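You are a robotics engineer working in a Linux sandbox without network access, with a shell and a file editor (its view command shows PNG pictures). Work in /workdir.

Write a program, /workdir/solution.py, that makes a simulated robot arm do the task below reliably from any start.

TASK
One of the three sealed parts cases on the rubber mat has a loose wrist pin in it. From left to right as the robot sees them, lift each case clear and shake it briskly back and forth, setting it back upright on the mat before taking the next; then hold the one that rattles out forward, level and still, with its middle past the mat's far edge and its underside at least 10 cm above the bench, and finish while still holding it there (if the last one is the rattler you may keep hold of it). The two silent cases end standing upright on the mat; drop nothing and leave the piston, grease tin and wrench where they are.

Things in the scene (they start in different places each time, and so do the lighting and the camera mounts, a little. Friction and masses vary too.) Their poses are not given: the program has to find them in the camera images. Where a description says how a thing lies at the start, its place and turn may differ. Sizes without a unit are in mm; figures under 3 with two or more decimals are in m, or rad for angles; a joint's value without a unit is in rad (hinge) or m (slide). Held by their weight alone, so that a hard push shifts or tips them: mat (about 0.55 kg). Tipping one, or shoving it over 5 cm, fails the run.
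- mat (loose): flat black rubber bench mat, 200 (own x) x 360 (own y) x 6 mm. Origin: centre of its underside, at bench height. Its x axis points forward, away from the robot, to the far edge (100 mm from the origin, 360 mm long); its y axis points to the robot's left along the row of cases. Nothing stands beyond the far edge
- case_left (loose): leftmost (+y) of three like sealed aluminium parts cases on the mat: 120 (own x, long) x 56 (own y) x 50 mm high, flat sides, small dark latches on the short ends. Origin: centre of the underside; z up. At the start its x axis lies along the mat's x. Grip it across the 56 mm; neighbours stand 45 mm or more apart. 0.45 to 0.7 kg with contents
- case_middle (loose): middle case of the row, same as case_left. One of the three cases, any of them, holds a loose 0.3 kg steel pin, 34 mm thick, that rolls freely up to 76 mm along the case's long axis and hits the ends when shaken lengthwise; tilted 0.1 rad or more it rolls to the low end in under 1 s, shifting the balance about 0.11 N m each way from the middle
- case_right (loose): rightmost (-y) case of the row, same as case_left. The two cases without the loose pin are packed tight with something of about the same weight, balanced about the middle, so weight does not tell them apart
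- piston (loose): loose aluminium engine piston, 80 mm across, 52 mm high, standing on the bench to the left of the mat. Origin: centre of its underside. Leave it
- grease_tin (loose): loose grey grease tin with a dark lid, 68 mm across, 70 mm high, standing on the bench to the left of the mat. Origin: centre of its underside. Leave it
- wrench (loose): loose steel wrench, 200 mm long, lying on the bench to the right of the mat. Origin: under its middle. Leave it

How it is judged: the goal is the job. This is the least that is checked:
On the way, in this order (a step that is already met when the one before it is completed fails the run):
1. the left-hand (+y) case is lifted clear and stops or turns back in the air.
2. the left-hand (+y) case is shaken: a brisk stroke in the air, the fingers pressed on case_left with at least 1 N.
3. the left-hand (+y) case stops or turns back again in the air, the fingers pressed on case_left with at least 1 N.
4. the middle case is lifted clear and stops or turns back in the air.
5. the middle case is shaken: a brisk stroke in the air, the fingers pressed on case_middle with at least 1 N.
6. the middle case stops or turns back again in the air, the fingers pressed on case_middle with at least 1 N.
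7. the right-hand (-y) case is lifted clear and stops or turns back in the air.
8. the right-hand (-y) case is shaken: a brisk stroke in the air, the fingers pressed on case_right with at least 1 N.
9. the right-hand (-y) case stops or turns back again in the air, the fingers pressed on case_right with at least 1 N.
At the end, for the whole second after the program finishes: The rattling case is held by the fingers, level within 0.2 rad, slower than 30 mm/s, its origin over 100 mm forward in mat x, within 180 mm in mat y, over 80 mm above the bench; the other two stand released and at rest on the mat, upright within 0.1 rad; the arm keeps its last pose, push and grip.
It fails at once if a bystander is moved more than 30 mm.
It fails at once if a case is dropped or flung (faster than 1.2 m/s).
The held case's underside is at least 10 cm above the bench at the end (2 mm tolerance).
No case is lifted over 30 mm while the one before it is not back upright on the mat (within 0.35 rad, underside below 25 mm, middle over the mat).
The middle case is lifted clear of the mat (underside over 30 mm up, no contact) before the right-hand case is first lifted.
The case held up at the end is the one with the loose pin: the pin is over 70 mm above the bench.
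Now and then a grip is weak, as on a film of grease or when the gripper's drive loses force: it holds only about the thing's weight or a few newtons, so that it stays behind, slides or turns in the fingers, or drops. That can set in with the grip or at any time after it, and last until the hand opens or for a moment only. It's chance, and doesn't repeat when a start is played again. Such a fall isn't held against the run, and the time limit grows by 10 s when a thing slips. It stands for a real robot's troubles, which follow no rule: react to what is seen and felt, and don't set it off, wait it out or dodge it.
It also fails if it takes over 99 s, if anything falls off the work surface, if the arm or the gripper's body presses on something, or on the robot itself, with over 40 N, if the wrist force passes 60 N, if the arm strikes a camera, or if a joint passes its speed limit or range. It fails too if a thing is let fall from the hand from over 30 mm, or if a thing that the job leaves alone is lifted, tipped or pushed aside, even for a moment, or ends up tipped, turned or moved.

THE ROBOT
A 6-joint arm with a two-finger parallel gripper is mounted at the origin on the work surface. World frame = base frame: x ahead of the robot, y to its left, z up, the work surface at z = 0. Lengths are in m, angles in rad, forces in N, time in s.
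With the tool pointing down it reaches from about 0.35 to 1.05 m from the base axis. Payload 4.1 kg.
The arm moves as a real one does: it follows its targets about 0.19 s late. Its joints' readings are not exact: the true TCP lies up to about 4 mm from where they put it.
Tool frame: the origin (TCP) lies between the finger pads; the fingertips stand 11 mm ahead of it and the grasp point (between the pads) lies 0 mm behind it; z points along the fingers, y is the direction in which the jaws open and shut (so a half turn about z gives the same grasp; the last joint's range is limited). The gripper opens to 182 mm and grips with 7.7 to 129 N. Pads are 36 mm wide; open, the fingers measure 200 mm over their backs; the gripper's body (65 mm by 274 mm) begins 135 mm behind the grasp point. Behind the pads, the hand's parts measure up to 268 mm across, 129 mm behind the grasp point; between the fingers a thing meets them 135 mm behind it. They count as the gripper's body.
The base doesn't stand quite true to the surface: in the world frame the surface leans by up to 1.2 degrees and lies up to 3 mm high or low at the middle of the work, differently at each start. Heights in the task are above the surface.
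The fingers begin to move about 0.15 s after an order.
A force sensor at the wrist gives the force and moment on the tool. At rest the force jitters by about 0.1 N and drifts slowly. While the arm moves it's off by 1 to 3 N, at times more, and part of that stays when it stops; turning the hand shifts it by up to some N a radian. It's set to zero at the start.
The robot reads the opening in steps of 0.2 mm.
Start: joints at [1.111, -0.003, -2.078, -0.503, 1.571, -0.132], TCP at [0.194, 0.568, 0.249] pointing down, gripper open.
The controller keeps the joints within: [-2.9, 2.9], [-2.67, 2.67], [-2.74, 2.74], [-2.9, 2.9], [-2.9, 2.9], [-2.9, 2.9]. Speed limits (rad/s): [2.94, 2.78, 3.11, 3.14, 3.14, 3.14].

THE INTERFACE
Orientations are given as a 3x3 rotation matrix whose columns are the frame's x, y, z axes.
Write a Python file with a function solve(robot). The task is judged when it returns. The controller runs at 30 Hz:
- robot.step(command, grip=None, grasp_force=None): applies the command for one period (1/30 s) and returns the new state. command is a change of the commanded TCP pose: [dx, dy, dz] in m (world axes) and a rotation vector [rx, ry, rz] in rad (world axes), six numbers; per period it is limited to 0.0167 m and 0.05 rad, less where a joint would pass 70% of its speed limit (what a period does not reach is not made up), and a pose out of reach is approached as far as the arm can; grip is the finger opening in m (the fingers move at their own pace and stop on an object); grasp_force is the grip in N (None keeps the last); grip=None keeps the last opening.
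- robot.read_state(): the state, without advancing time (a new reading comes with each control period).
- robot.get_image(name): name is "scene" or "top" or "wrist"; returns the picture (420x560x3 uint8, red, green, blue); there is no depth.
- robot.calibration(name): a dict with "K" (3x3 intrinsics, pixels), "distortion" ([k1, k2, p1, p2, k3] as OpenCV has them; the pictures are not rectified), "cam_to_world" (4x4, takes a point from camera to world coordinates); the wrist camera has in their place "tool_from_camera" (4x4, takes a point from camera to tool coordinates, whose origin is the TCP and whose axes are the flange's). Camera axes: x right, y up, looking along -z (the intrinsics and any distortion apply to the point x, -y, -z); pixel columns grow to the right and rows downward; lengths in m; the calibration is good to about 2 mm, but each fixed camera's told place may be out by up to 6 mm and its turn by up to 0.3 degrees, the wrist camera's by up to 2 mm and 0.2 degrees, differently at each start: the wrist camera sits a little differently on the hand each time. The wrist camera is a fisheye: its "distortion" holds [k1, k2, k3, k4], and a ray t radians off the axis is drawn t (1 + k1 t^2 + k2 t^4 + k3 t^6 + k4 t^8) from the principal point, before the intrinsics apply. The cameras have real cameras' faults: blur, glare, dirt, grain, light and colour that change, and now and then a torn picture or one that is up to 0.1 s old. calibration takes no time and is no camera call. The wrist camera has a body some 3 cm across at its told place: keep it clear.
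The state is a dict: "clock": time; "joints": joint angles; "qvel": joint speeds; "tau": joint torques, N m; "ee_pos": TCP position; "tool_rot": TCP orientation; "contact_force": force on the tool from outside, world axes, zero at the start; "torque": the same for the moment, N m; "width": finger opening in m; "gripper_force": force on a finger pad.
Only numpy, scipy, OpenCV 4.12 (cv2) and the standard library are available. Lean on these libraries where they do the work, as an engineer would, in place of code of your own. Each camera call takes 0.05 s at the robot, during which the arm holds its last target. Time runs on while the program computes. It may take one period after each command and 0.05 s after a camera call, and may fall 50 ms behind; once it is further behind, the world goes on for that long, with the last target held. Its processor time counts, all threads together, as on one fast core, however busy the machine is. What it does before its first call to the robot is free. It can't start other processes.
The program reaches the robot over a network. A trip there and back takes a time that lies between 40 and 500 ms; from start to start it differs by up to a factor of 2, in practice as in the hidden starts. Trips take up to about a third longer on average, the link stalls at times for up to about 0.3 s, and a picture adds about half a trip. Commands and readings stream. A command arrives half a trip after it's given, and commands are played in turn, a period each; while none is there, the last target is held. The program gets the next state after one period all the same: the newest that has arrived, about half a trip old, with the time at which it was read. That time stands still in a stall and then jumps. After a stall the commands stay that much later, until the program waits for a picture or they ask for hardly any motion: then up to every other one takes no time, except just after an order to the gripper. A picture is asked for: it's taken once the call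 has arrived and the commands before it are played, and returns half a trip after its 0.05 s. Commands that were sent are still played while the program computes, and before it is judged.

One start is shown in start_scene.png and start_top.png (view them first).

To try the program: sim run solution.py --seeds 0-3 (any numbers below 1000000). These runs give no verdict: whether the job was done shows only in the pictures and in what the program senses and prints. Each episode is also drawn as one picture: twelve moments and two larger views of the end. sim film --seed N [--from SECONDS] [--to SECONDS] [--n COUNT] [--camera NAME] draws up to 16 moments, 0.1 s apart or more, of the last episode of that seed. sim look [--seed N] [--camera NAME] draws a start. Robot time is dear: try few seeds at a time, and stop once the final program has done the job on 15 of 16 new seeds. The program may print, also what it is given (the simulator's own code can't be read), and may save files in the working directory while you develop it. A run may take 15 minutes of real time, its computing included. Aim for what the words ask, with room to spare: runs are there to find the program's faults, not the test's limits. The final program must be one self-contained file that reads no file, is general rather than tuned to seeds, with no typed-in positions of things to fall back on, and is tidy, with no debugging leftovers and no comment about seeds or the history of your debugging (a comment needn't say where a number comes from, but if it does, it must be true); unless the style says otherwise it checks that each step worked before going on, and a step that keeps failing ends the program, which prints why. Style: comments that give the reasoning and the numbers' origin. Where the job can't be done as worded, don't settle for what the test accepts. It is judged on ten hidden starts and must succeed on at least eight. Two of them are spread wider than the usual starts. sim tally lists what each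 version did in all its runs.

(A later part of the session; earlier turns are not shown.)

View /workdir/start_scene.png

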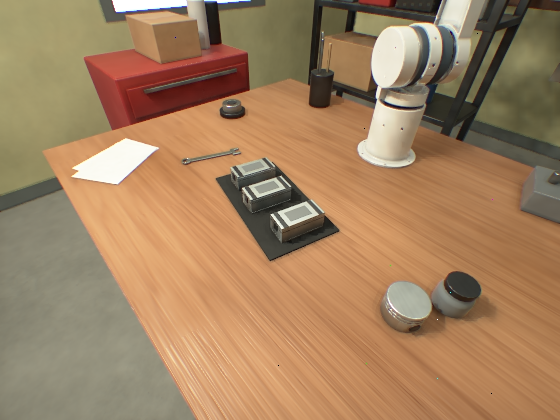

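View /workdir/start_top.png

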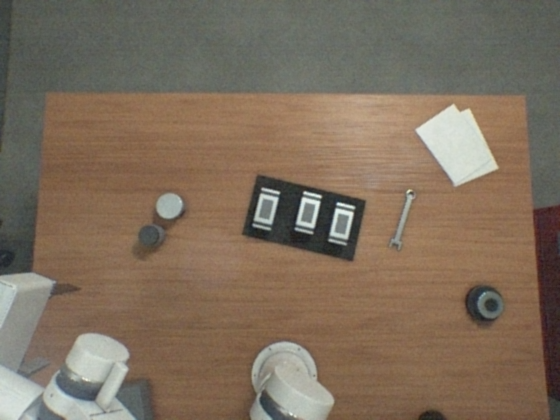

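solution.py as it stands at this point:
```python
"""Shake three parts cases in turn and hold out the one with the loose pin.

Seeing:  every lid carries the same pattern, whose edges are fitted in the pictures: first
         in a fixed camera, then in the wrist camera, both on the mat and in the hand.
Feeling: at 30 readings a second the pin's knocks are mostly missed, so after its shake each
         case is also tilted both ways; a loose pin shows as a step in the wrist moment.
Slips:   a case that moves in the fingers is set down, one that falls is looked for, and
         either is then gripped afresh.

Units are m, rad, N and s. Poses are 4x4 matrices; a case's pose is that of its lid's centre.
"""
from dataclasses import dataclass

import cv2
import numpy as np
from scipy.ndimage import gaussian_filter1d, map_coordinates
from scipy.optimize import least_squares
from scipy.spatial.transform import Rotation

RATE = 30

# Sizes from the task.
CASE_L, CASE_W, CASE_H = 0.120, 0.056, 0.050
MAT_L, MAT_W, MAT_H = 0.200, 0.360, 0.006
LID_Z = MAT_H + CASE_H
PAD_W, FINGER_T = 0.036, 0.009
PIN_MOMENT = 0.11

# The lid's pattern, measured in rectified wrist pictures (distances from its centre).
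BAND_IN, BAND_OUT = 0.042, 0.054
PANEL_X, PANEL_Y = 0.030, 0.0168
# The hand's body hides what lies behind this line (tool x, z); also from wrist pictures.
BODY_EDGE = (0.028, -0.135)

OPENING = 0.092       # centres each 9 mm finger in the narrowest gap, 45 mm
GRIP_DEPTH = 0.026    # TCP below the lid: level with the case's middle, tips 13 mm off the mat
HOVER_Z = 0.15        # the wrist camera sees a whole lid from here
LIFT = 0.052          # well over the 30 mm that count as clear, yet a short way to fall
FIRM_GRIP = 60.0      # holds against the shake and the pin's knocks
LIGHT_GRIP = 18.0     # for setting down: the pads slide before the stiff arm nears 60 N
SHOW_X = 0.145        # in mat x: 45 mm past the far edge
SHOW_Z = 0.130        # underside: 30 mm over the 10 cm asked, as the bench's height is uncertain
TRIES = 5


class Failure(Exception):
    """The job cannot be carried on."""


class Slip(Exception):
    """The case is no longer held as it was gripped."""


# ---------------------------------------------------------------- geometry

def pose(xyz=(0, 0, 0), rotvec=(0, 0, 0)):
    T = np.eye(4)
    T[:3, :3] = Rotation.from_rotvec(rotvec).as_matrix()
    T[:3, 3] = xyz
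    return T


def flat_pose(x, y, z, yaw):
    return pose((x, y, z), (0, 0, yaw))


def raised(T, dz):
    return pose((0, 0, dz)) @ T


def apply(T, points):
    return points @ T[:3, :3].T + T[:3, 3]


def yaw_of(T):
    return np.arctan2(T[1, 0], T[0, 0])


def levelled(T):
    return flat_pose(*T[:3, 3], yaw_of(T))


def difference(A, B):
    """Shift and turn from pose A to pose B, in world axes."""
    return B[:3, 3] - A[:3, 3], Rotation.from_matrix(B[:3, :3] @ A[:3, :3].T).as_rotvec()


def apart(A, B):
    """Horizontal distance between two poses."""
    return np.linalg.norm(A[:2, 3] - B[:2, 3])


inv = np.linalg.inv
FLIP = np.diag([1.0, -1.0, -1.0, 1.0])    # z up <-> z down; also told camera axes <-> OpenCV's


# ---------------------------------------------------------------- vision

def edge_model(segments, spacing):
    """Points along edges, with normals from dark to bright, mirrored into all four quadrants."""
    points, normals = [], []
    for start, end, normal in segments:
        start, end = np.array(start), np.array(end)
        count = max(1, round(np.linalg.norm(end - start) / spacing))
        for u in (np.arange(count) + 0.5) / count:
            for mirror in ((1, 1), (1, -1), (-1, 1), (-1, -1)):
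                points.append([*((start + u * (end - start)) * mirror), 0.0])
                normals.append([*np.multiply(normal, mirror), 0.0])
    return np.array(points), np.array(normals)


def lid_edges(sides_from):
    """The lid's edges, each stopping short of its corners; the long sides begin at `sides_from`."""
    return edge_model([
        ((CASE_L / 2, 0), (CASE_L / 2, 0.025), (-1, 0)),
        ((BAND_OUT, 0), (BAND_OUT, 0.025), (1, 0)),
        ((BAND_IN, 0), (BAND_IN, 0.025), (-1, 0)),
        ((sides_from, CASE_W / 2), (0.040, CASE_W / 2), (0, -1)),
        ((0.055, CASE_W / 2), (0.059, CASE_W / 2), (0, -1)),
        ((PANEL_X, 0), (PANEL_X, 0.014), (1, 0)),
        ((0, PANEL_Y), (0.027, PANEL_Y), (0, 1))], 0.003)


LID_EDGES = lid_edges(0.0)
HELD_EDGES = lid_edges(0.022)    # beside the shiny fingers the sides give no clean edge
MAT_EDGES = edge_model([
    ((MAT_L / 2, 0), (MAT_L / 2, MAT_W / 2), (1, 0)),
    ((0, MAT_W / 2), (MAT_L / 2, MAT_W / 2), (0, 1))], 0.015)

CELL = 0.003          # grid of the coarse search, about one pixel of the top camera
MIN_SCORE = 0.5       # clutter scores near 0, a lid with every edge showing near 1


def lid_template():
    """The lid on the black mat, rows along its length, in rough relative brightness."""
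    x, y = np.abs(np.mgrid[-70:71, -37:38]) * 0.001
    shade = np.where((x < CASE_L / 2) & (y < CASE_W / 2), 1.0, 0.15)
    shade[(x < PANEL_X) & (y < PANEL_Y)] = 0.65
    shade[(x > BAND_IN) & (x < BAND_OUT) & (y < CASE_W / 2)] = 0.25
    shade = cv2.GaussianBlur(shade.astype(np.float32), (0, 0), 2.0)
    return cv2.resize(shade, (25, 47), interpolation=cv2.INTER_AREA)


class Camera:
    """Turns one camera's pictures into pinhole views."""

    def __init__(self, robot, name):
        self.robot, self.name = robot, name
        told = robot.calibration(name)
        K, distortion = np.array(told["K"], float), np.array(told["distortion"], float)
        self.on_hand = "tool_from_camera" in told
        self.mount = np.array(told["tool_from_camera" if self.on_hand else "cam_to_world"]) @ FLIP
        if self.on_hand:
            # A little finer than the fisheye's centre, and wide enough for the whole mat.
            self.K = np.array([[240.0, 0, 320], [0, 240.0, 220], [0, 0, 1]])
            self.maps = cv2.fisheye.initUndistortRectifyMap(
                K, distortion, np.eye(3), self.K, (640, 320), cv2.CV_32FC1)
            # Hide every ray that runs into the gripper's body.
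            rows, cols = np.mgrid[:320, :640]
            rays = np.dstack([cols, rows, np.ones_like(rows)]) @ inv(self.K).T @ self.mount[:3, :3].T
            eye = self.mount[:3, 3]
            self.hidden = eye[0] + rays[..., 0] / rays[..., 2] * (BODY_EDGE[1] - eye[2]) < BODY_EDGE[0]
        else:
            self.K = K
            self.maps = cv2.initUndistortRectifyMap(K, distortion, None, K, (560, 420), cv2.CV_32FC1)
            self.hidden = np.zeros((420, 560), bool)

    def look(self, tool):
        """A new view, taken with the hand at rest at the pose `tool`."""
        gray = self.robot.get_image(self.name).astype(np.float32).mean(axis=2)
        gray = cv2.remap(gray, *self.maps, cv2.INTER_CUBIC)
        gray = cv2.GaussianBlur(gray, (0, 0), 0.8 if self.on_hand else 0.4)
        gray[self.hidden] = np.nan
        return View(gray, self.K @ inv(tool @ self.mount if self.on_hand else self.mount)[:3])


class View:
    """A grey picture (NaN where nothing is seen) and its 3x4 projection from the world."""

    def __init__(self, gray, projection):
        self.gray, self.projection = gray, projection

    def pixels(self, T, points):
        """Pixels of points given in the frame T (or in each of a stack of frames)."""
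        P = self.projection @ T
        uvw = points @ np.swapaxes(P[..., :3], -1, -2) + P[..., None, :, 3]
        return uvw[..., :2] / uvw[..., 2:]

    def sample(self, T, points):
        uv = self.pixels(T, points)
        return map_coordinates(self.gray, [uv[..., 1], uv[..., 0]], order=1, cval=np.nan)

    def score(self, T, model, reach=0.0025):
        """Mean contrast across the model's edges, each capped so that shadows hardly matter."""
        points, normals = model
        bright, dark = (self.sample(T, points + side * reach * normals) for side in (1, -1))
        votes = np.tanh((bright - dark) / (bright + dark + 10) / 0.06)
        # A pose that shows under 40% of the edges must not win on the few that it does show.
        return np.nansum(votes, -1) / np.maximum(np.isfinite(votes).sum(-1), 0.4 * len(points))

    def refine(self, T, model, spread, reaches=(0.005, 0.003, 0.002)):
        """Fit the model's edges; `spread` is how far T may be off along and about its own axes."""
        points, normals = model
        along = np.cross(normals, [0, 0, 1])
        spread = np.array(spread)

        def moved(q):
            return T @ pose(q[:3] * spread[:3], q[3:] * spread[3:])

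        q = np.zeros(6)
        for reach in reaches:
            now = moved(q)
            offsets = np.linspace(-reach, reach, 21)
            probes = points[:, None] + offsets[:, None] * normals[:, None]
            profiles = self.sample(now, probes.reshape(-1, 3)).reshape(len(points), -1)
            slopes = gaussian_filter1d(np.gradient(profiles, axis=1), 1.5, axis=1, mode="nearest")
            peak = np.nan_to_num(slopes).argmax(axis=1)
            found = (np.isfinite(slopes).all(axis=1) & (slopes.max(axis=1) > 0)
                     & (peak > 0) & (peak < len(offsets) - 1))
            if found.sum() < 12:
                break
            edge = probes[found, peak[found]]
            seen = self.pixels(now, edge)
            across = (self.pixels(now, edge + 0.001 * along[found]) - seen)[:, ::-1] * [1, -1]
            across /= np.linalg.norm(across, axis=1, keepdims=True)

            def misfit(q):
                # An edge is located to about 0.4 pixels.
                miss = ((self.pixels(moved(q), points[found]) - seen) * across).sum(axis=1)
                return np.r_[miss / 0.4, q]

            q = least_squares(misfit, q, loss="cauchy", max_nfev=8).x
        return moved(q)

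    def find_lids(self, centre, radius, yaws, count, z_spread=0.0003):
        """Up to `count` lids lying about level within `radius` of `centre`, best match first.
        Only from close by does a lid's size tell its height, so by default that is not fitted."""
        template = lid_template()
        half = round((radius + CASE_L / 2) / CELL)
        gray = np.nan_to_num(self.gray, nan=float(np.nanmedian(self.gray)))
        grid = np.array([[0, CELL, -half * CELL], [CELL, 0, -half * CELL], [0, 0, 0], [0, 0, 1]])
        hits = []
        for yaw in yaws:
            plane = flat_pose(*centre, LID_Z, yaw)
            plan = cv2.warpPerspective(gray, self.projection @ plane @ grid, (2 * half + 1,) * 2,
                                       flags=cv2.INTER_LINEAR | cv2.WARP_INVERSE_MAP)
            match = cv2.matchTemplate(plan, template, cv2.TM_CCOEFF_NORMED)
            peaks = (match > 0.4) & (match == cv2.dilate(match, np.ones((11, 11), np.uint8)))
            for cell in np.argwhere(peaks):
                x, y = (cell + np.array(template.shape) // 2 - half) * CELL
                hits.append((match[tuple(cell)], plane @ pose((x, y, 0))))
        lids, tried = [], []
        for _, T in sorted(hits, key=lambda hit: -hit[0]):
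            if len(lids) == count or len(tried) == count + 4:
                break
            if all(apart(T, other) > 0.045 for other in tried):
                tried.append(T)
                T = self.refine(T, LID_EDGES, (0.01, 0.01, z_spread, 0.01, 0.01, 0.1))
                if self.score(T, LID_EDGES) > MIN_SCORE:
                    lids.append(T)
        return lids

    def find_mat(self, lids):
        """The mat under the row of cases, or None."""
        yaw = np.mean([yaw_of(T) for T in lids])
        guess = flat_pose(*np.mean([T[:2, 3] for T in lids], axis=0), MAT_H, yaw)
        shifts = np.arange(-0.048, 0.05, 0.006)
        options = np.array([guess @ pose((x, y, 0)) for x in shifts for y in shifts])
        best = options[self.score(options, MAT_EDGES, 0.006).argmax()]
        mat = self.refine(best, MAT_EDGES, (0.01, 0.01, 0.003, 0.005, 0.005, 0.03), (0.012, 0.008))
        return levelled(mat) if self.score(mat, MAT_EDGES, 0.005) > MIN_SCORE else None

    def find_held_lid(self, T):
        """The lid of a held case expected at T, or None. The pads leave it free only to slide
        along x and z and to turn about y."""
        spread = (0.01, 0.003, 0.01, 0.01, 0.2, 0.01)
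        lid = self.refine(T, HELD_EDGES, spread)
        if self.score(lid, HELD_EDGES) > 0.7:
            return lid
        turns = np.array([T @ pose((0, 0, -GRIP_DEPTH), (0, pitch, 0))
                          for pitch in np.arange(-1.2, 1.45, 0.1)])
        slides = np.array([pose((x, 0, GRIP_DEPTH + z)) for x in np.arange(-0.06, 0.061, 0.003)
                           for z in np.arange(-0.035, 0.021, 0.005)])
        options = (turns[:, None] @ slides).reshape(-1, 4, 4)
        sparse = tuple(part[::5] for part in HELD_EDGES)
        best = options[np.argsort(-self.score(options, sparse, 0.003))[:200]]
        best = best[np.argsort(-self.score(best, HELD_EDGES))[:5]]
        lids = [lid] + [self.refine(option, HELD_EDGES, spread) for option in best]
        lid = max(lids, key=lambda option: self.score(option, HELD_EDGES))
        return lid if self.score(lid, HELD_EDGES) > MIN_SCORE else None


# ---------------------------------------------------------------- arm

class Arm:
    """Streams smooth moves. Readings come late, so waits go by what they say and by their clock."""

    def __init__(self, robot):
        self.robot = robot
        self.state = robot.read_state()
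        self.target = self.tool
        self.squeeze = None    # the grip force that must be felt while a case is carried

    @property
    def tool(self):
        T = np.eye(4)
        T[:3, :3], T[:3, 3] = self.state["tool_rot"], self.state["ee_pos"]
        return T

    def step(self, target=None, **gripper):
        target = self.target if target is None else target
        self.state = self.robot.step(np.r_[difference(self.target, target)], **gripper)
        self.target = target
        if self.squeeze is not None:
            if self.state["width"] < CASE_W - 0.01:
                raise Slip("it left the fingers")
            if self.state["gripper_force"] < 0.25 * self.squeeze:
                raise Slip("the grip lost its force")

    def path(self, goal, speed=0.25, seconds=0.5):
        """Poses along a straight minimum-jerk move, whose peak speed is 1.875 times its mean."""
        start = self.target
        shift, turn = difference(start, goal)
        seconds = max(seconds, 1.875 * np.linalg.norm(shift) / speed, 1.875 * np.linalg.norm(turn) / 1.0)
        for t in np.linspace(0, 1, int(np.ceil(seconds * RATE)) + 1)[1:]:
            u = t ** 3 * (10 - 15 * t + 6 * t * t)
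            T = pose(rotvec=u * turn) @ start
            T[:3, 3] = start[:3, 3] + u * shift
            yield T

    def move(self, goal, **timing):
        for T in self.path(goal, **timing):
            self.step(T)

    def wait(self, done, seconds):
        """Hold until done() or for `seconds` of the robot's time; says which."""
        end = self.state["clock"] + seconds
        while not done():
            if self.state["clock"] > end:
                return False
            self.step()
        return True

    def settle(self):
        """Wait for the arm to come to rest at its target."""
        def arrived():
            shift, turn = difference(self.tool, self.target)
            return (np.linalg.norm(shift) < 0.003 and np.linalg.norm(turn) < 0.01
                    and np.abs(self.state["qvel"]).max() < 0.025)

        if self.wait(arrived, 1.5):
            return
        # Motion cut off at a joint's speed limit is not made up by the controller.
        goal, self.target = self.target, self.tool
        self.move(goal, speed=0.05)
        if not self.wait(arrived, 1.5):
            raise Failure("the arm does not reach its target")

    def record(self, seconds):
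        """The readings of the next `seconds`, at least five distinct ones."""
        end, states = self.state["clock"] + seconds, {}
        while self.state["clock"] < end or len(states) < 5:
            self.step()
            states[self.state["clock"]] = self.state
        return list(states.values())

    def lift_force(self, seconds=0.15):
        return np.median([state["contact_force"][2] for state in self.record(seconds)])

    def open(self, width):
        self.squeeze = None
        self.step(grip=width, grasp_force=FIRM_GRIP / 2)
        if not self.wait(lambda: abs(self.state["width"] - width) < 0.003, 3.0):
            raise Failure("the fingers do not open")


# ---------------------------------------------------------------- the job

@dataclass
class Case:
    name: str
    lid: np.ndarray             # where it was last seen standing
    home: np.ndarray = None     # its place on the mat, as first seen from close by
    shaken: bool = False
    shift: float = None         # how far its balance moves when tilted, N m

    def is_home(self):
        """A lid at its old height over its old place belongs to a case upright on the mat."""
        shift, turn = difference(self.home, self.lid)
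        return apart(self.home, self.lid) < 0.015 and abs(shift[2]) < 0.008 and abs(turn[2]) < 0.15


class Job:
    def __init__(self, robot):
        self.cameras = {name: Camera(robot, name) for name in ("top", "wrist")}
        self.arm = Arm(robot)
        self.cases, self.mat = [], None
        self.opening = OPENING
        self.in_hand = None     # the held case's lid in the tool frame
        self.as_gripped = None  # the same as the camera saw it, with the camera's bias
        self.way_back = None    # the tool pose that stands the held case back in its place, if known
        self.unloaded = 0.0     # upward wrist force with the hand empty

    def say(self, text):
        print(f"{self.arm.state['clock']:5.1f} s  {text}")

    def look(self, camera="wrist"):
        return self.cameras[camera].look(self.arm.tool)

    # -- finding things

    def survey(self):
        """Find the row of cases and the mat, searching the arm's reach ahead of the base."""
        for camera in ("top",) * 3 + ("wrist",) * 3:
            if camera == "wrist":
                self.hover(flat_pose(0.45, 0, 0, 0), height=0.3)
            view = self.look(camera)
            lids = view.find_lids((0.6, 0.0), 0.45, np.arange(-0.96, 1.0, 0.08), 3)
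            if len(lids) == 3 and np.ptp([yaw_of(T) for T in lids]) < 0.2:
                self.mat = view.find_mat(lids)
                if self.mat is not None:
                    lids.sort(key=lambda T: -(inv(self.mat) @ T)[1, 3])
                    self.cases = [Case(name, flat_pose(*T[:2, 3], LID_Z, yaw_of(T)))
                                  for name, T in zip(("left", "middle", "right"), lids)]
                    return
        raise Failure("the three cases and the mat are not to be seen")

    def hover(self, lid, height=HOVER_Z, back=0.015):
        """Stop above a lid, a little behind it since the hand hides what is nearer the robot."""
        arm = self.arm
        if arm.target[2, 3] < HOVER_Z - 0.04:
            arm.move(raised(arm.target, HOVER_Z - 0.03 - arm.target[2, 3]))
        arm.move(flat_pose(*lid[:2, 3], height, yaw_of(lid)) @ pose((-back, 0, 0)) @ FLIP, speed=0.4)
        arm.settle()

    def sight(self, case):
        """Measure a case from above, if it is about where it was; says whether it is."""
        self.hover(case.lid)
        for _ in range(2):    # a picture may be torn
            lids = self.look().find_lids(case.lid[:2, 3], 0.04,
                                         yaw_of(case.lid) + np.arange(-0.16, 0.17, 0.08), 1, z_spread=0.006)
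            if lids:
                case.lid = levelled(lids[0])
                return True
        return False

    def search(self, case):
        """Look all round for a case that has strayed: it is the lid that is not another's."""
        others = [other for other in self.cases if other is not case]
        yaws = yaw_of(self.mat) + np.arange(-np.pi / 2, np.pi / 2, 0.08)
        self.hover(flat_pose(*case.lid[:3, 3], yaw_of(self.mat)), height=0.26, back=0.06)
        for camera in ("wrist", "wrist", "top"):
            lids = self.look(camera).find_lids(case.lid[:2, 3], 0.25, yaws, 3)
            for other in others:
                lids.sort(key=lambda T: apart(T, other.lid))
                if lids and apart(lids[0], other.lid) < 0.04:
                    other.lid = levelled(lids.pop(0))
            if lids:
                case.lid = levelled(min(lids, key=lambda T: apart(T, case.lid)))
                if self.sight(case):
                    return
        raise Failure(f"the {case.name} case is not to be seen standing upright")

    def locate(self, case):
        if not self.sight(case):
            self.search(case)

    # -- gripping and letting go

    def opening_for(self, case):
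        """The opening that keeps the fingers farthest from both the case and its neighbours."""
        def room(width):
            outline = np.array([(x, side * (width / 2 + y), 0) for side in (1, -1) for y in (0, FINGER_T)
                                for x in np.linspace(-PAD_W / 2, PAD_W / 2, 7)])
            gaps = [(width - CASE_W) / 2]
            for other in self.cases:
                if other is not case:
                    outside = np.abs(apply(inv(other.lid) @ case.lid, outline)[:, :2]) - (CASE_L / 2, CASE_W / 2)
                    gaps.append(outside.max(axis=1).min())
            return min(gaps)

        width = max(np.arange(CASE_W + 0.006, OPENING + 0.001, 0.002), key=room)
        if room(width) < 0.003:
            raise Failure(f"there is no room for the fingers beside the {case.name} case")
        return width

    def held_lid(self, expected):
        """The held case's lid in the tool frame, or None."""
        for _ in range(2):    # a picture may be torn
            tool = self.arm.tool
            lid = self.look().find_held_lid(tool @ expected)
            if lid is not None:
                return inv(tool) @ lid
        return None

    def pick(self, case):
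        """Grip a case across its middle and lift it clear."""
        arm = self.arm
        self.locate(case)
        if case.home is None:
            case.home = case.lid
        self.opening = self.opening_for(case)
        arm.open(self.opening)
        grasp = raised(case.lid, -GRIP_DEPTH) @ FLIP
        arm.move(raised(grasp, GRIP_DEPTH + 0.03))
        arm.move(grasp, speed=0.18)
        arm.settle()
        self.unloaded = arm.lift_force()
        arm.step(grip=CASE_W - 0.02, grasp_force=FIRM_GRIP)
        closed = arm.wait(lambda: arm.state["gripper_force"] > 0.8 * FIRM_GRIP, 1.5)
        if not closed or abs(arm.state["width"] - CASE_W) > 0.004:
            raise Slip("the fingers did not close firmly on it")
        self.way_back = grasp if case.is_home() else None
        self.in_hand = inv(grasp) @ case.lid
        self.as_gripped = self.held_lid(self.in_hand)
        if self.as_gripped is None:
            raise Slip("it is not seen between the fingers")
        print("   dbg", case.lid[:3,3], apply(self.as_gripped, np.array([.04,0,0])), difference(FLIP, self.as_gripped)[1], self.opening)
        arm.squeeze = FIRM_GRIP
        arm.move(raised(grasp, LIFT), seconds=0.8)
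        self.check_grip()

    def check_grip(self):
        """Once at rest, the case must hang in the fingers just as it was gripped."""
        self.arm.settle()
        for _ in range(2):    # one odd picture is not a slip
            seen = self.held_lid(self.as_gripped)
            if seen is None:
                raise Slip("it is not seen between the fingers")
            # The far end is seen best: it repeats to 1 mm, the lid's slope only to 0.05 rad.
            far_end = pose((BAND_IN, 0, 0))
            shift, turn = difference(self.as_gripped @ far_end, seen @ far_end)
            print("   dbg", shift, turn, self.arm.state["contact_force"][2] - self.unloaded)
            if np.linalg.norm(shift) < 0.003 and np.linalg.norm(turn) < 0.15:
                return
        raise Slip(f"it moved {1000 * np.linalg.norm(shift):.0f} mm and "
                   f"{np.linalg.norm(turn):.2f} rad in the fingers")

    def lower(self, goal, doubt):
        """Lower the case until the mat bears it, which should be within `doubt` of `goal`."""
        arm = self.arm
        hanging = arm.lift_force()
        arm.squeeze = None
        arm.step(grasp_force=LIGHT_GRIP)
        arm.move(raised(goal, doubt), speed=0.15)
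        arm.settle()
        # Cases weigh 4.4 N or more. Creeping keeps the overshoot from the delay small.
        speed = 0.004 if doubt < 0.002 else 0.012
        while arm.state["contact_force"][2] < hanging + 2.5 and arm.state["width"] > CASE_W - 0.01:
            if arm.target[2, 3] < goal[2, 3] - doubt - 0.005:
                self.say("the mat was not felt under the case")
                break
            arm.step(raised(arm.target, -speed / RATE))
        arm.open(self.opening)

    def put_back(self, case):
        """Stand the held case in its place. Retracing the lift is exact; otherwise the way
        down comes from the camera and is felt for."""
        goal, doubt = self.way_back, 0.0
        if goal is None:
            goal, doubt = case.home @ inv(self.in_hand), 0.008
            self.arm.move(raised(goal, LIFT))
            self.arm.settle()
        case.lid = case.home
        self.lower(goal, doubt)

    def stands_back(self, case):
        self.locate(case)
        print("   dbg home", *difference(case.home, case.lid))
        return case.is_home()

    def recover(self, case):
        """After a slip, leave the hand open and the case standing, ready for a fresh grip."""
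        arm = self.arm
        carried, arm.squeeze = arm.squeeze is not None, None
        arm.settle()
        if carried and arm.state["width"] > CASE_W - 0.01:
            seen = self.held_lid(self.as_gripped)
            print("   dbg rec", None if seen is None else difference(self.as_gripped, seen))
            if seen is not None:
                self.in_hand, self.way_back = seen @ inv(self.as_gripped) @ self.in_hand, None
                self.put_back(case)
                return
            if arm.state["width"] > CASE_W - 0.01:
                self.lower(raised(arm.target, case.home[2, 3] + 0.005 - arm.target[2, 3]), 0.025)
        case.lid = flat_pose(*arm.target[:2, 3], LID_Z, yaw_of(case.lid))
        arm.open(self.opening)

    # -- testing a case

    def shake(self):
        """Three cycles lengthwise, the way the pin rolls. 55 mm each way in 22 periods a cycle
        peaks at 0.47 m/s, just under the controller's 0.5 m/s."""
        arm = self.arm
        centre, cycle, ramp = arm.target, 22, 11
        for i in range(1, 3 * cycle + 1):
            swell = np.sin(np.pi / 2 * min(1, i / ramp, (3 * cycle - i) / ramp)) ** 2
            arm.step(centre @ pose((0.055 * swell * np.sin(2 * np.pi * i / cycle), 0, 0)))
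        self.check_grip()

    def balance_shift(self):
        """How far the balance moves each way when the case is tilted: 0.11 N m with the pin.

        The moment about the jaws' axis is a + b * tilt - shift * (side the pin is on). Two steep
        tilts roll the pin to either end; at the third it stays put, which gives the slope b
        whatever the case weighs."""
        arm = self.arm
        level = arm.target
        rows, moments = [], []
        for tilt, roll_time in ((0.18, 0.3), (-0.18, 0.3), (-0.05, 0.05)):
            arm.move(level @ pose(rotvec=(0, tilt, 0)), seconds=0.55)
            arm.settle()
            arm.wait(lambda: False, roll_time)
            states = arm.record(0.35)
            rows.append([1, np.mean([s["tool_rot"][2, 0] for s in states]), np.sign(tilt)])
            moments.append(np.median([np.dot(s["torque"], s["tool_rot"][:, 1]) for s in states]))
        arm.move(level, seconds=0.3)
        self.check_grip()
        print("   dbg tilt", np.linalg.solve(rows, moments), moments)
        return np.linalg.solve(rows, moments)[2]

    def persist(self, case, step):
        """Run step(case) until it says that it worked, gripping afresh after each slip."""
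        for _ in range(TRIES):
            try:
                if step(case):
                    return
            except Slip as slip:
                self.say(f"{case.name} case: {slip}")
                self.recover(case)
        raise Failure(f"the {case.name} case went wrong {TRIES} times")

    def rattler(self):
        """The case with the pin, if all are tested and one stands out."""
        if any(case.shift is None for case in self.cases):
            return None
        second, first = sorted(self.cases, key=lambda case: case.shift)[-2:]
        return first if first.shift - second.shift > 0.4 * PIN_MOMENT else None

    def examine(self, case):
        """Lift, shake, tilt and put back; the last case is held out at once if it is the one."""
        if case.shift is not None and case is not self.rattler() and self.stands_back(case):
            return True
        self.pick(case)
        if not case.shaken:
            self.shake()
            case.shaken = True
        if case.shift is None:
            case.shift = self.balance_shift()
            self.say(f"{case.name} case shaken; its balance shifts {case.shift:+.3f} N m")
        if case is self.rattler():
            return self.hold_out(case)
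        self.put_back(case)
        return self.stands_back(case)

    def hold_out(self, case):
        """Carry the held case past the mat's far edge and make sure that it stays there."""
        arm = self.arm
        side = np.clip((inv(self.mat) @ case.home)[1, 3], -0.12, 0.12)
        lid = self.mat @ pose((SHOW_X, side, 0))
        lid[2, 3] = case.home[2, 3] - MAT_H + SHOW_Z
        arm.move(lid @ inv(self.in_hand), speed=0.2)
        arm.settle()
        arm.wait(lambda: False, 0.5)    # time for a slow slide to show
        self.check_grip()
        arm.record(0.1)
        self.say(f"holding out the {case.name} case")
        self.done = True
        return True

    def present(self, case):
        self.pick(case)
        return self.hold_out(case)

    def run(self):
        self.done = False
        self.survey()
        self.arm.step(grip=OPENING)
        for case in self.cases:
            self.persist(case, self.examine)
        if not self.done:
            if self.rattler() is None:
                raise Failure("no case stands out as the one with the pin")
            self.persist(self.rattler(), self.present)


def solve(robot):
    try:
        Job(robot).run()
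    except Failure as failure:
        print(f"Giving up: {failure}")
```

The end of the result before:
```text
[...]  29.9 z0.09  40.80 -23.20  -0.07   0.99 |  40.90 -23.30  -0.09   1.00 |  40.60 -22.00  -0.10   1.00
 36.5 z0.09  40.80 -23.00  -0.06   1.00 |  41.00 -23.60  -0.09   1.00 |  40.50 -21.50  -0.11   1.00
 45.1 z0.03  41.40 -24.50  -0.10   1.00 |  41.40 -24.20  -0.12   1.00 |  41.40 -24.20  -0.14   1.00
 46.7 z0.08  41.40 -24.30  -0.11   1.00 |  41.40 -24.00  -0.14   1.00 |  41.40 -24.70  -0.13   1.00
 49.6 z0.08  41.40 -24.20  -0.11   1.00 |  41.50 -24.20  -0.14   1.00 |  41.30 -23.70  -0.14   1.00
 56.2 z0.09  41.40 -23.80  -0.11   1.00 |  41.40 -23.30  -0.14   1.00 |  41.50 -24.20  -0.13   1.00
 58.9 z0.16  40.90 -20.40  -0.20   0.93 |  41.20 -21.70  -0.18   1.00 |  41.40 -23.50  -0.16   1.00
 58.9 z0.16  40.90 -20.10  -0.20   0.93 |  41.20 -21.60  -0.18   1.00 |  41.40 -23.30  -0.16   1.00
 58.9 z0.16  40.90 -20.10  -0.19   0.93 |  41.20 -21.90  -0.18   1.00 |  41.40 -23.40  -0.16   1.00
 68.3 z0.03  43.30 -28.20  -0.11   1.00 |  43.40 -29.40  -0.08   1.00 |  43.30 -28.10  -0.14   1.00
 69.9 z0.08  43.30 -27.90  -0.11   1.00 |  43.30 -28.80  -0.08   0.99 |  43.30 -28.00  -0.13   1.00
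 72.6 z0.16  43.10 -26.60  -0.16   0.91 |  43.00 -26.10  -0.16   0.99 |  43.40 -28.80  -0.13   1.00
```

```bash
cd /workdir; python3 - <<'E'
s=open('solution.py').read()
def rep(a,b):
    global s
    assert s.count(a)==1,(s.count(a),a); s=s.replace(a,b)
def between(a,b,new):
    global s
    i=s.index(a); j=s.index(b,i); s=s[:i]+new+s[j:]
between("def lid_edges","MAT_EDGES =",'''# Each edge stops short of its corners. The pattern inside the lid looks the same on any background.
PATTERN = [((BAND_OUT, 0), (BAND_OUT, 0.025), (1, 0)),
           ((BAND_IN, 0), (BAND_IN, 0.025), (-1, 0)),
           ((PANEL_X, 0), (PANEL_X, 0.014), (1, 0)),
           ((0, PANEL_Y), (0.027, PANEL_Y), (0, 1))]
OUTLINE = [((CASE_L / 2, 0), (CASE_L / 2, 0.025), (-1, 0)),
           ((0, CASE_W / 2), (0.040, CASE_W / 2), (0, -1))]
PATTERN_EDGES = edge_model(PATTERN, 0.003)
LID_EDGES = edge_model(PATTERN + OUTLINE, 0.003)
''')
s=s.replace("HELD_EDGES, spread","PATTERN_EDGES, spread").replace("HELD_EDGES","LID_EDGES")
rep('''        gray = self.robot.get_image(self.name).astype(np.float32).mean(axis=2)
''','''        # Without red, the wooden bench lies between the black mat and the light lids in brightness.
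        gray = self.robot.get_image(self.name)[..., 1:].astype(np.float32).mean(axis=2)
''')
rep('''            # The far end is seen best: it repeats to 1 mm, the lid's slope only to 0.05 rad.
''','''            # The far end is seen best: it repeats to 0.5 mm lengthwise and to 2 mm in depth.
            # The slope repeats only to 0.08 rad, but a turn on the pads also moves the lid lengthwise.
''')
rep("np.linalg.norm(shift) < 0.003 and np.linalg.norm(turn) < 0.15:","abs(shift[0]) < 0.0025 and abs(shift[2]) < 0.005 and np.linalg.norm(turn) < 0.2:")
rep("LIFT = 0.052 ","LIFT = 0.056 ")
rep("TRIES = 5\n","""STROKE = 0.055        # each way in the shake; the pin has 76 mm to roll
TILT = 0.18           # comfortably over the 0.1 rad at which the pin rolls
TRIES = 5

# The elbow nears its limit when the wrist comes this close to the shoulder (fitted to joint readings).
WRIST_BACK, SHOULDER_Z, MIN_WRIST_REACH = 0.365, 0.296, 0.44
""")
rep('''

# ---------------------------------------------------------------- vision
''','''

def leaned(tool, spare=0.0):
    """`tool` turned about the jaws' axis, which the cases' flat sides allow, just so far that
    the wrist could still come `spare` closer to the base."""
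    for lean in np.arange(0, 0.41, 0.02):
        T = tool @ pose(rotvec=(0, -lean, 0))
        wrist = apply(T, np.array([0, 0, -WRIST_BACK]))
        if np.hypot(np.hypot(*wrist[:2]) - spare, wrist[2] - SHOULDER_Z) > MIN_WRIST_REACH:
            break
    return T


# ---------------------------------------------------------------- vision
''')
rep("arm.move(flat_pose(*lid[:2, 3], height, yaw_of(lid)) @ pose((-back, 0, 0)) @ FLIP, speed=0.4)",
    "above = flat_pose(*lid[:2, 3], height, yaw_of(lid)) @ pose((-back, 0, 0)) @ FLIP\n        arm.move(leaned(above), speed=0.4)")
rep("        grasp = raised(case.lid, -GRIP_DEPTH) @ FLIP\n","""        # Tilting swings the wrist toward the base a little farther than the shake does.
        lifted = leaned(raised(case.lid, LIFT - GRIP_DEPTH) @ FLIP, spare=WRIST_BACK * TILT)
        grasp = raised(lifted, -LIFT)
""")
rep("arm.move(raised(grasp, LIFT), seconds=0.8)","arm.move(lifted, seconds=0.8)")
rep("        self.step(grip=width, grasp_force=FIRM_GRIP / 2)","        self.step(grip=width)")
rep('''        for i in range(1, 3 * cycle + 1):
''','''        lengthwise = (centre @ self.in_hand)[:3, 0]
        for i in range(1, 3 * cycle + 1):
''')
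rep("arm.step(centre @ pose((0.055 * swell * np.sin(2 * np.pi * i / cycle), 0, 0)))","arm.step(pose(STROKE * swell * np.sin(2 * np.pi * i / cycle) * lengthwise) @ centre)")
rep("((0.18, 0.3), (-0.18, 0.3), (-0.05, 0.05))","((TILT, 0.25), (-TILT, 0.25), (-0.05, 0.0))")
between("    def lower(","    def stands_back",'''    def lower(self, goal, doubt):
        """Lower the case until the mat bears it, which should be within `doubt` of `goal`."""
        arm = self.arm
        hanging = arm.lift_force()
        # Should the case fall now, fingers told to stay near its width do not shut above its lid.
        arm.squeeze = LIGHT_GRIP
        arm.step(grip=CASE_W - 0.0015, grasp_force=LIGHT_GRIP)
        arm.move(raised(goal, doubt), speed=0.15)
        arm.settle()
        # Cases weigh 4.4 N or more. Creeping keeps the overshoot from the delay small.
        speed = 0.004 if doubt < 0.002 else 0.012
        while arm.state["contact_force"][2] < hanging + 2.5:
            if arm.target[2, 3] < goal[2, 3] - doubt - 0.005:
                self.say("the mat was not felt under the case")
                return
            arm.step(raised(arm.target, -speed / RATE))
        arm.step(raised(arm.target, 0.25 * speed))    # take back most of the overshoot

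    def put_back(self, case):
        """Stand the held case in its place. Retracing the lift is exact; otherwise the way
        down comes from the camera and is felt for."""
        arm = self.arm
        if self.way_back is not None:
            self.lower(self.way_back, 0.0)
        else:
            # A case that hangs askew is set on its low edge and laid flat, turning on the pads.
            facing = leaned(raised(case.home, -GRIP_DEPTH) @ FLIP)
            slope = difference(case.home, facing @ self.in_hand)[1] @ case.home[:3, 1]
            edge = pose((np.copysign(CASE_L / 2, slope), 0, -CASE_H))

            def tool_at(angle):
                T = facing.copy()
                T[:3, 3] = (case.home @ edge @ pose(rotvec=(0, angle, 0)) @ inv(edge) @ inv(self.in_hand))[:3, 3]
                return T

            arm.move(raised(tool_at(slope), max(0.02, LIFT - CASE_L * abs(np.sin(slope)))))
            arm.settle()
            self.lower(tool_at(slope), 0.008)
            if abs(slope) > 0.15:
                felt = arm.target[2, 3] - tool_at(slope)[2, 3]
                for angle in np.linspace(slope, np.copysign(0.1, slope), round(abs(slope) / 0.02))[1:]:
                    arm.step(raised(tool_at(angle), felt * angle / slope))
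                arm.wait(lambda: False, 0.3)
        case.lid = case.home
        arm.open(self.opening)

''')
between("    def recover(","    # -- testing a case",'''    def recover(self, case):
        """After a slip, leave the hand open and the case standing, ready for a fresh grip."""
        arm = self.arm
        carried, arm.squeeze = arm.squeeze is not None, None
        if carried:
            arm.move(raised(arm.target, 0.01), seconds=0.2)    # off whatever lies below
            arm.settle()
        if carried and arm.holding:
            seen = self.held_lid(self.as_gripped)
            print("   dbg rec", None if seen is None else difference(self.as_gripped, seen))
            try:
                if seen is not None:
                    self.in_hand, self.way_back = seen @ inv(self.as_gripped) @ self.in_hand, None
                    return self.put_back(case)
                if arm.holding:
                    self.lower(raised(arm.target, case.home[2, 3] + 0.005 - arm.target[2, 3]), 0.025)
            except Slip as slip:
                self.say(f"{case.name} case: {slip}")
        case.lid = flat_pose(*arm.target[:2, 3], LID_Z, yaw_of(case.lid))
        arm.open(self.opening)

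''')
between("        if self.squeeze is not None:\n            if","    def path",'''        if self.carrying and not self.holding:
            raise Slip("the fingers lost hold of it")

''')
rep('''    def step(self, target''','''    @property
    def holding(self):
        """Under 1 N a pad cannot bear any case."""
        return self.state["width"] > CASE_W - 0.004 and self.state["gripper_force"] > 1.0

    def step(self, target''')
rep("self.squeeze = None    # the grip force that must be felt while a case is carried","self.carrying = False    # while set, every reading must show a case between the pads")
rep("        self.squeeze = None\n","        self.carrying = False\n")
rep("arm.squeeze = FIRM_GRIP","arm.carrying = True")
rep("arm.squeeze = LIGHT_GRIP","arm.carrying = True")
rep("carried, arm.squeeze = arm.squeeze is not None, None","carried, arm.carrying = arm.carrying, False")
open('solution.py','w').write(s)
E
cat solution.py wrap.py > dev.py; sim run dev.py --seeds 3,5,6,7,8,9
```

```text
seed 3: ran (78.97 s, 0.09 s of it while the program computed)
  peaks (forces smoothed over 0.04 s; joint_speed as a share of its limit): {'wrist_N': 40.98, 'joint_speed': 0.44}
  printed:
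       dbg [0.4131 0.0831 0.0571] [ 0.0362  0.     -0.0329] [-0.0048  0.1929 -0.001 ] 0.09200000000000003
      7.2 s  left case: the fingers lost hold of it
       dbg [0.4128 0.0841 0.0534] [ 0.0358 -0.0002 -0.0409] [-0.005   0.3236 -0.0062] 0.09200000000000003
       dbg [-0.     -0.0001  0.0001] [-0.0054 -0.0108 -0.    ] -6.068946768361499
       dbg [-0.      0.      0.0002] [-0.0024 -0.0115  0.0017] -5.824591307714377
       dbg [ 0.0001 -0.0002 -0.0004] [-0.0064 -0.0037 -0.0013] -5.733985464187611
       dbg tilt [ 0.0334 -3.4282 -0.006 ] [np.float64(0.020253174469820886), np.float64(1.2422203173502273), np.float64(0.8171825580668329)]
     24.4 s  left case shaken; its balance shifts -0.006 N m
       dbg home [ 0.0004  0.0017 -0.001 ] [0.     0.     0.0025]
       dbg [ 0.4352 -0.0412  0.0543] [ 0.0378 -0.0001 -0.036 ] [-0.0011  0.2093 -0.0056] 0.09200000000000003
       dbg [ 0.001  -0.      0.0042] [-0.0031 -0.0429  0.0005] -6.220001078887829
       dbg [ 0.0012 -0.0001  0.0024] [-0.0019 -0.0191  0.002 ] -6.060290011047629
       dbg [ 0.0012 -0.0001  0.0029] [-0.0015 -0.0279  0.0038] -5.747816625129972
       dbg tilt [ 0.0234 -3.3664  0.11  ] [np.float64(-0.0741318912722926), np.float64(0.9042632655605038), np.float64(0.4803524835410766)]
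     44.5 s  middle case shaken; its balance shifts +0.110 N m
       dbg home [ 0.0016  0.0002 -0.0003] [0.     0.     0.0089]
       dbg [ 0.4346 -0.1538  0.0525] [ 0.0398 -0.0001 -0.0353] [ 0.0012  0.1497 -0.0023] 0.09200000000000003
       dbg [ 0.0001 -0.0001 -0.0009] [-0.0031  0.0137 -0.001 ] -5.673143444380588
       dbg [ 0.     -0.0001  0.    ] [-0.0027 -0.0059 -0.0007] -5.973370107602324
       dbg [ 0.0001 -0.0001 -0.0005] [-0.0018  0.0065 -0.0008] -5.779304067720798
       dbg tilt [ 0.0249 -3.5087  0.0163] [np.float64(-0.38462827973983654), np.float64(0.8372098189571746), np.float64(0.39109733868503344)]
     64.0 s  right case shaken; its balance shifts +0.016 N m
       dbg home [ 0.0025 -0.0007  0.0024] [0.     0.     0.0092]
       dbg [ 0.4363 -0.0422  0.0545] [ 0.0376 -0.0001 -0.0354] [-0.0009  0.203  -0.0031] 0.09200000000000003
       dbg [-0.0001 -0.      0.0004] [-0.0019 -0.0194 -0.0002] -5.748083953993525
       dbg [-0.      0.0001  0.0001] [0.0016 0.0109 0.0006] -5.524523051996416
     77.5 s  holding out the middle case
    data/r_13676048.pkl
seed 5: ran (22.76 s, 0.08 s of it while the program computed)
  peaks (forces smoothed over 0.04 s; joint_speed as a share of its limit): {'wrist_N': 40.08, 'joint_speed': 0.49}
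  printed:
       dbg [0.6186 0.0567 0.0601] [ 0.0402  0.0011 -0.0192] [-0.0003 -0.1275  0.0019] 0.09200000000000003
       dbg [-0.0001  0.0001  0.0009] [-0.0002 -0.0223  0.0014] -6.140958933749328
       dbg [-0.0002  0.      0.0021] [-0.0004 -0.0457 -0.0016] -6.049481184552728
       dbg [-0.0002  0.      0.0019] [-0.0007 -0.0433 -0.0008] -5.639275281245727
       dbg tilt [ 0.0417 -3.5336  0.0113] [np.float64(-0.5848820719966402), np.float64(0.6580039523601985), np.float64(0.202673784788674)]
     16.6 s  left case shaken; its balance shifts +0.011 N m
    Giving up: the arm does not reach its target
    data/r_13631079.pkl
seed 6: ran (60.11 s, 0.09 s of it while the program computed)
  peaks (forces smoothed over 0.04 s; joint_speed as a share of its limit): {'wrist_N': 33.49, 'joint_speed': 0.52}
  printed:
       dbg [ 0.4957 -0.0159  0.0602] [ 0.0403  0.0007 -0.0254] [-0.0001 -0.0694 -0.0012] 0.09200000000000003
       dbg [ 0.0001 -0.0001 -0.0007] [-0.0002  0.0241 -0.0026] -6.048297757491476
       dbg [ 0.0001 -0.     -0.0004] [ 0.0001  0.0129 -0.001 ] -5.970043067486659
       dbg [ 0.0001  0.     -0.0003] [ 0.0002  0.018  -0.0001] -6.002809552120698
       dbg tilt [-0.0175 -3.4708  0.1163] [np.float64(-0.5284703000247271), np.float64(0.4827842119295412), np.float64(0.035184812592283767)]
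     17.0 s  left case shaken; its balance shifts +0.116 N m
       dbg home [ 0.0019 -0.0005  0.0011] [0.     0.     0.0022]
       dbg [ 0.4784 -0.144   0.061 ] [ 0.0386  0.0007 -0.0228] [ 0.0003 -0.0773 -0.0038] 0.09200000000000003
       dbg [-0.0001 -0.0001  0.0009] [-0.0005 -0.0361 -0.0011] -5.689676371926962
       dbg [-0.0001 -0.      0.0008] [-0.0004 -0.0214 -0.0004] -5.881142236427398
       dbg [ 0.0001 -0.0001 -0.0002] [-0.0002 -0.0003 -0.0006] -5.922314287733207
       dbg tilt [-0.0051 -3.4056  0.0066] [np.float64(-0.6135526076162591), np.float64(0.5928765048647975), np.float64(0.1552169072120022)]
     35.6 s  middle case shaken; its balance shifts +0.007 N m
       dbg home [ 0.0004 -0.0007 -0.0011] [0.     0.     0.0047]
       dbg [ 0.452  -0.2483  0.0599] [ 0.0403  0.0004 -0.0271] [-0.0013 -0.07   -0.    ] 0.09200000000000003
       dbg [ 0.     -0.      0.0002] [-0.0012 -0.0113 -0.0006] -6.462618329782585
       dbg [-0.0002 -0.0001  0.0018] [-0.0017 -0.0453 -0.0019] -6.597146489162271
       dbg [-0.0001 -0.      0.0004] [-0.0008 -0.0194  0.0005] -6.4991905045268865
       dbg tilt [-0.011  -3.6075  0.0087] [np.float64(-0.6538147029770927), np.float64(0.6206295475269393), np.float64(0.15785233461087297)]
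     54.0 s  right case shaken; its balance shifts +0.009 N m
    Giving up: the arm does not reach its target
    data/r_13658048.pkl
seed 7: ran (58.66 s, 0.38 s of it while the program computed)
  peaks (forces smoothed over 0.04 s; joint_speed as a share of its limit): {'wrist_N': 21.7, 'joint_speed': 0.5}
  printed:
       dbg [0.6008 0.1411 0.0654] [ 0.0407 -0.0005 -0.0213] [-0.002  -0.1766 -0.0025] 0.09200000000000003
       dbg [-0.     -0.0001  0.    ] [-0.0021 -0.0106 -0.0002] -6.240139811855994
       dbg [-0.     -0.0001 -0.0006] [-0.0021 -0.0043  0.    ] -6.474329795559087
       dbg [-0.     -0.0001 -0.0002] [-0.0024 -0.0058 -0.0006] -6.059522610628351
       dbg tilt [ 0.0042 -3.6162  0.019 ] [np.float64(-0.6292260050854325), np.float64(0.627255746440003), np.float64(0.16242373187263948)]
     16.5 s  left case shaken; its balance shifts +0.019 N m
       dbg home [0.0025 0.0006 0.0005] [0.     0.     0.0039]
       dbg [0.5891 0.0145 0.0606] [ 0.0405 -0.0003 -0.0271] [-0.0002 -0.022  -0.0062] 0.09200000000000003
       dbg [-0.0001  0.      0.0009] [-0.0008 -0.0335  0.0024] -5.75769870408566
       dbg [-0.0001  0.      0.001 ] [-0.0005 -0.028   0.0032] -5.697611667445395
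       dbg [ 0.     -0.0001  0.0001] [-0.0004 -0.0133  0.0012] -5.933771221816794
       dbg tilt [ 0.0014 -3.3852 -0.0055] [np.float64(-0.6149774343361584), np.float64(0.608151929815445), np.float64(0.1721975451100529)]
     35.3 s  middle case shaken; its balance shifts -0.005 N m
       dbg home [0.0018 0.0003 0.002 ] [0.     0.     0.0051]
       dbg [ 0.5539 -0.1015  0.0589] [ 0.04   -0.0001 -0.0249] [ 0.0001 -0.0821 -0.0015] 0.09200000000000003
       dbg [ 0.0001 -0.     -0.0005] [-0.0005  0.0064  0.0011] -6.374783914254333
       dbg [ 0.      0.     -0.0001] [-0.0006 -0.0069  0.0025] -6.1842808167690855
       dbg [ 0.0001 -0.     -0.0002] [-0.      0.0106 -0.0003] -5.958929106290765
       dbg tilt [ 0.0102 -3.4977  0.1216] [np.float64(-0.49968399885402576), np.float64(0.509809527564392), np.float64(0.05913403632285834)]
     53.9 s  right case shaken; its balance shifts +0.122 N m
       dbg [0.     0.0001 0.0002] [-0.0004 -0.0045  0.0027] -6.137790419147629
     57.2 s  holding out the right case
    data/r_13658602.pkl
seed 8: ran (68.38 s, 0.07 s of it while the program computed)
  peaks (forces smoothed over 0.04 s; joint_speed as a share of its limit): {'wrist_N': 37.48, 'joint_speed': 0.52}
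  printed:
       dbg [0.4453 0.1807 0.0605] [ 0.0401 -0.0006 -0.0247] [0.0005 0.0196 0.0012] 0.09200000000000003
       dbg [ 0.0001 -0.     -0.0007] [ 0.0004  0.0189 -0.0008] -5.972852349265568
       dbg [ 0.0001 -0.     -0.0006] [ 0.0009  0.0228 -0.0007] -5.6930119594282615
       dbg [ 0.      0.     -0.0003] [-0.      0.0124 -0.0009] -5.471411250285099
       dbg tilt [-0.0094 -3.3927  0.0118] [np.float64(-0.6107113190315938), np.float64(0.5814479217759265), np.float64(0.14424396667548575)]
     16.2 s  left case shaken; its balance shifts +0.012 N m
       dbg home [ 0.0013  0.0014 -0.0007] [0.     0.     0.0019]
       dbg [0.4523 0.0608 0.0609] [ 0.0383 -0.0009 -0.0294] [-0.0005  0.1258 -0.0023] 0.09200000000000003
       dbg [-0.      0.0001  0.0003] [-0.001  -0.0007  0.0009] -5.5344594702853405
       dbg [ 0.      0.     -0.0002] [-0.0006  0.0073  0.0011] -5.5935259604525465
       dbg [-0. -0.  0.] [-0.0008  0.0041 -0.0009] -5.4242330379171895
       dbg tilt [-0.0149 -3.3647  0.1189] [np.float64(-0.30449511478654057), np.float64(0.6621932054156795), np.float64(0.2322332766341778)]
     35.0 s  middle case shaken; its balance shifts +0.119 N m
       dbg home [ 0.0012  0.0004 -0.0023] [ 0.      0.     -0.0016]
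       dbg [ 0.4776 -0.0612  0.0573] [ 0.0404 -0.0004 -0.0248] [-0.0012 -0.0636  0.0035] 0.09200000000000003
       dbg [ 0.0001  0.     -0.0005] [0.0002 0.0285 0.0009] -5.57407100646312
       dbg [ 0.0003  0.     -0.0023] [ 0.0001  0.0973 -0.0015] -5.528690100449577
       dbg [ 0.0001 -0.     -0.0005] [ 0.0002  0.021  -0.0008] -5.236407422409305
       dbg tilt [-0.0155 -3.3479  0.0122] [np.float64(-0.6079133371381887), np.float64(0.5665693211005328), np.float64(0.13669759523276928)]
     53.8 s  right case shaken; its balance shifts +0.012 N m
       dbg home [0.0015 0.0007 0.0015] [0.     0.     0.0054]
       dbg [0.4527 0.0602 0.0565] [ 0.0385 -0.0008 -0.0345] [-0.0019  0.1494  0.0009] 0.09200000000000003
       dbg [ 0.0001  0.     -0.0002] [-0.0031  0.006   0.001 ] -5.200664921815468
       dbg [-0.0001  0.0001  0.001 ] [-0.0028 -0.0214  0.0003] -5.325031781729885
     66.9 s  holding out the middle case
    data/r_13682522.pkl
seed 9: ran (70.47 s, 0.08 s of it while the program computed)
  peaks (forces smoothed over 0.04 s; joint_speed as a share of its limit): {'wrist_N': 29.66, 'joint_speed': 0.5}
  printed:
       dbg [0.5151 0.0442 0.0549] [ 0.0404  0.0009 -0.0259] [-0.0005 -0.0908 -0.0028] 0.09200000000000003
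       dbg [-0.      0.      0.0006] [-0.001  -0.0283  0.0011] -6.122909042338503
       dbg [-0.0001  0.      0.0005] [-0.0007 -0.0155  0.0001] -6.291776713634409
       dbg [ 0.      0.0001 -0.0004] [-0.0004  0.0147  0.0003] -6.168519887279308
       dbg tilt [-0.0236 -3.4855  0.0018] [np.float64(-0.6513158666461827), np.float64(0.5934800010920163), np.float64(0.14533036767474392)]
     17.3 s  left case shaken; its balance shifts +0.002 N m
       dbg home [ 0.0018 -0.0002  0.0033] [0.     0.     0.0075]
       dbg [ 0.525  -0.0841  0.0607] [ 0.0392  0.0012 -0.0224] [-0.0001 -0.0041  0.0017] 0.09200000000000003
       dbg [-0.0002  0.0001  0.0015] [ 0.0004 -0.012   0.0009] -5.840650572727605
       dbg [ 0.0002 -0.0001 -0.0014] [-0.0008  0.0338 -0.0026] -6.2658436624264295
       dbg [ 0.      0.0001 -0.0005] [-0.0003  0.0163  0.0003] -5.831484376939906
       dbg tilt [-0.0086 -3.5207  0.1217] [np.float64(-0.5223911911886674), np.float64(0.4947438265868353), np.float64(0.042630627518463485)]
     36.6 s  middle case shaken; its balance shifts +0.122 N m
       dbg home [ 0.0013 -0.0004  0.0026] [0.    0.    0.004]
       dbg [ 0.5463 -0.1959  0.06  ] [ 0.0392  0.0011 -0.022 ] [-0.0011 -0.1235  0.0061] 0.09200000000000003
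       dbg [-0.      0.      0.0005] [-0.0006 -0.0076  0.0011] -5.479804481829322
       dbg [ 0.      0.0002 -0.0002] [-0.0012  0.0254  0.0012] -5.676521635325432
       dbg [ 0.      0.0001 -0.0002] [-0.001   0.0221 -0.0001] -5.738070817563664
       dbg tilt [-0.0065 -3.4952  0.0169] [np.float64(-0.6200067567493796), np.float64(0.596916420358639), np.float64(0.148762742296415)]
     55.6 s  right case shaken; its balance shifts +0.017 N m
       dbg home [ 0.0015 -0.0009  0.0014] [0.     0.     0.0027]
       dbg [ 0.5261 -0.0865  0.0585] [ 0.0387  0.0012 -0.0223] [ 0.0002 -0.0642  0.0017] 0.09200000000000003
       dbg [-0.0001 -0.0001  0.0004] [ 0.0004 -0.0131 -0.0009] -6.158323371535797
       dbg [-0.0002  0.0006  0.0018] [0.0015 0.0374 0.001 ] -6.365218688219427
     69.0 s  holding out the middle case
    data/r_13710639.pkl
seed 3 drawn, picture: /workdir/pics/film_11_3.png
seed 5 drawn, picture: /workdir/pics/film_11_5.png
seed 6 drawn, picture: /workdir/pics/film_11_6.png
seed 7 drawn, picture: /workdir/pics/film_11_7.png
seed 8 drawn, picture: /workdir/pics/film_11_8.png
seed 9 drawn, picture: /workdir/pics/film_11_9.png
6 run
```

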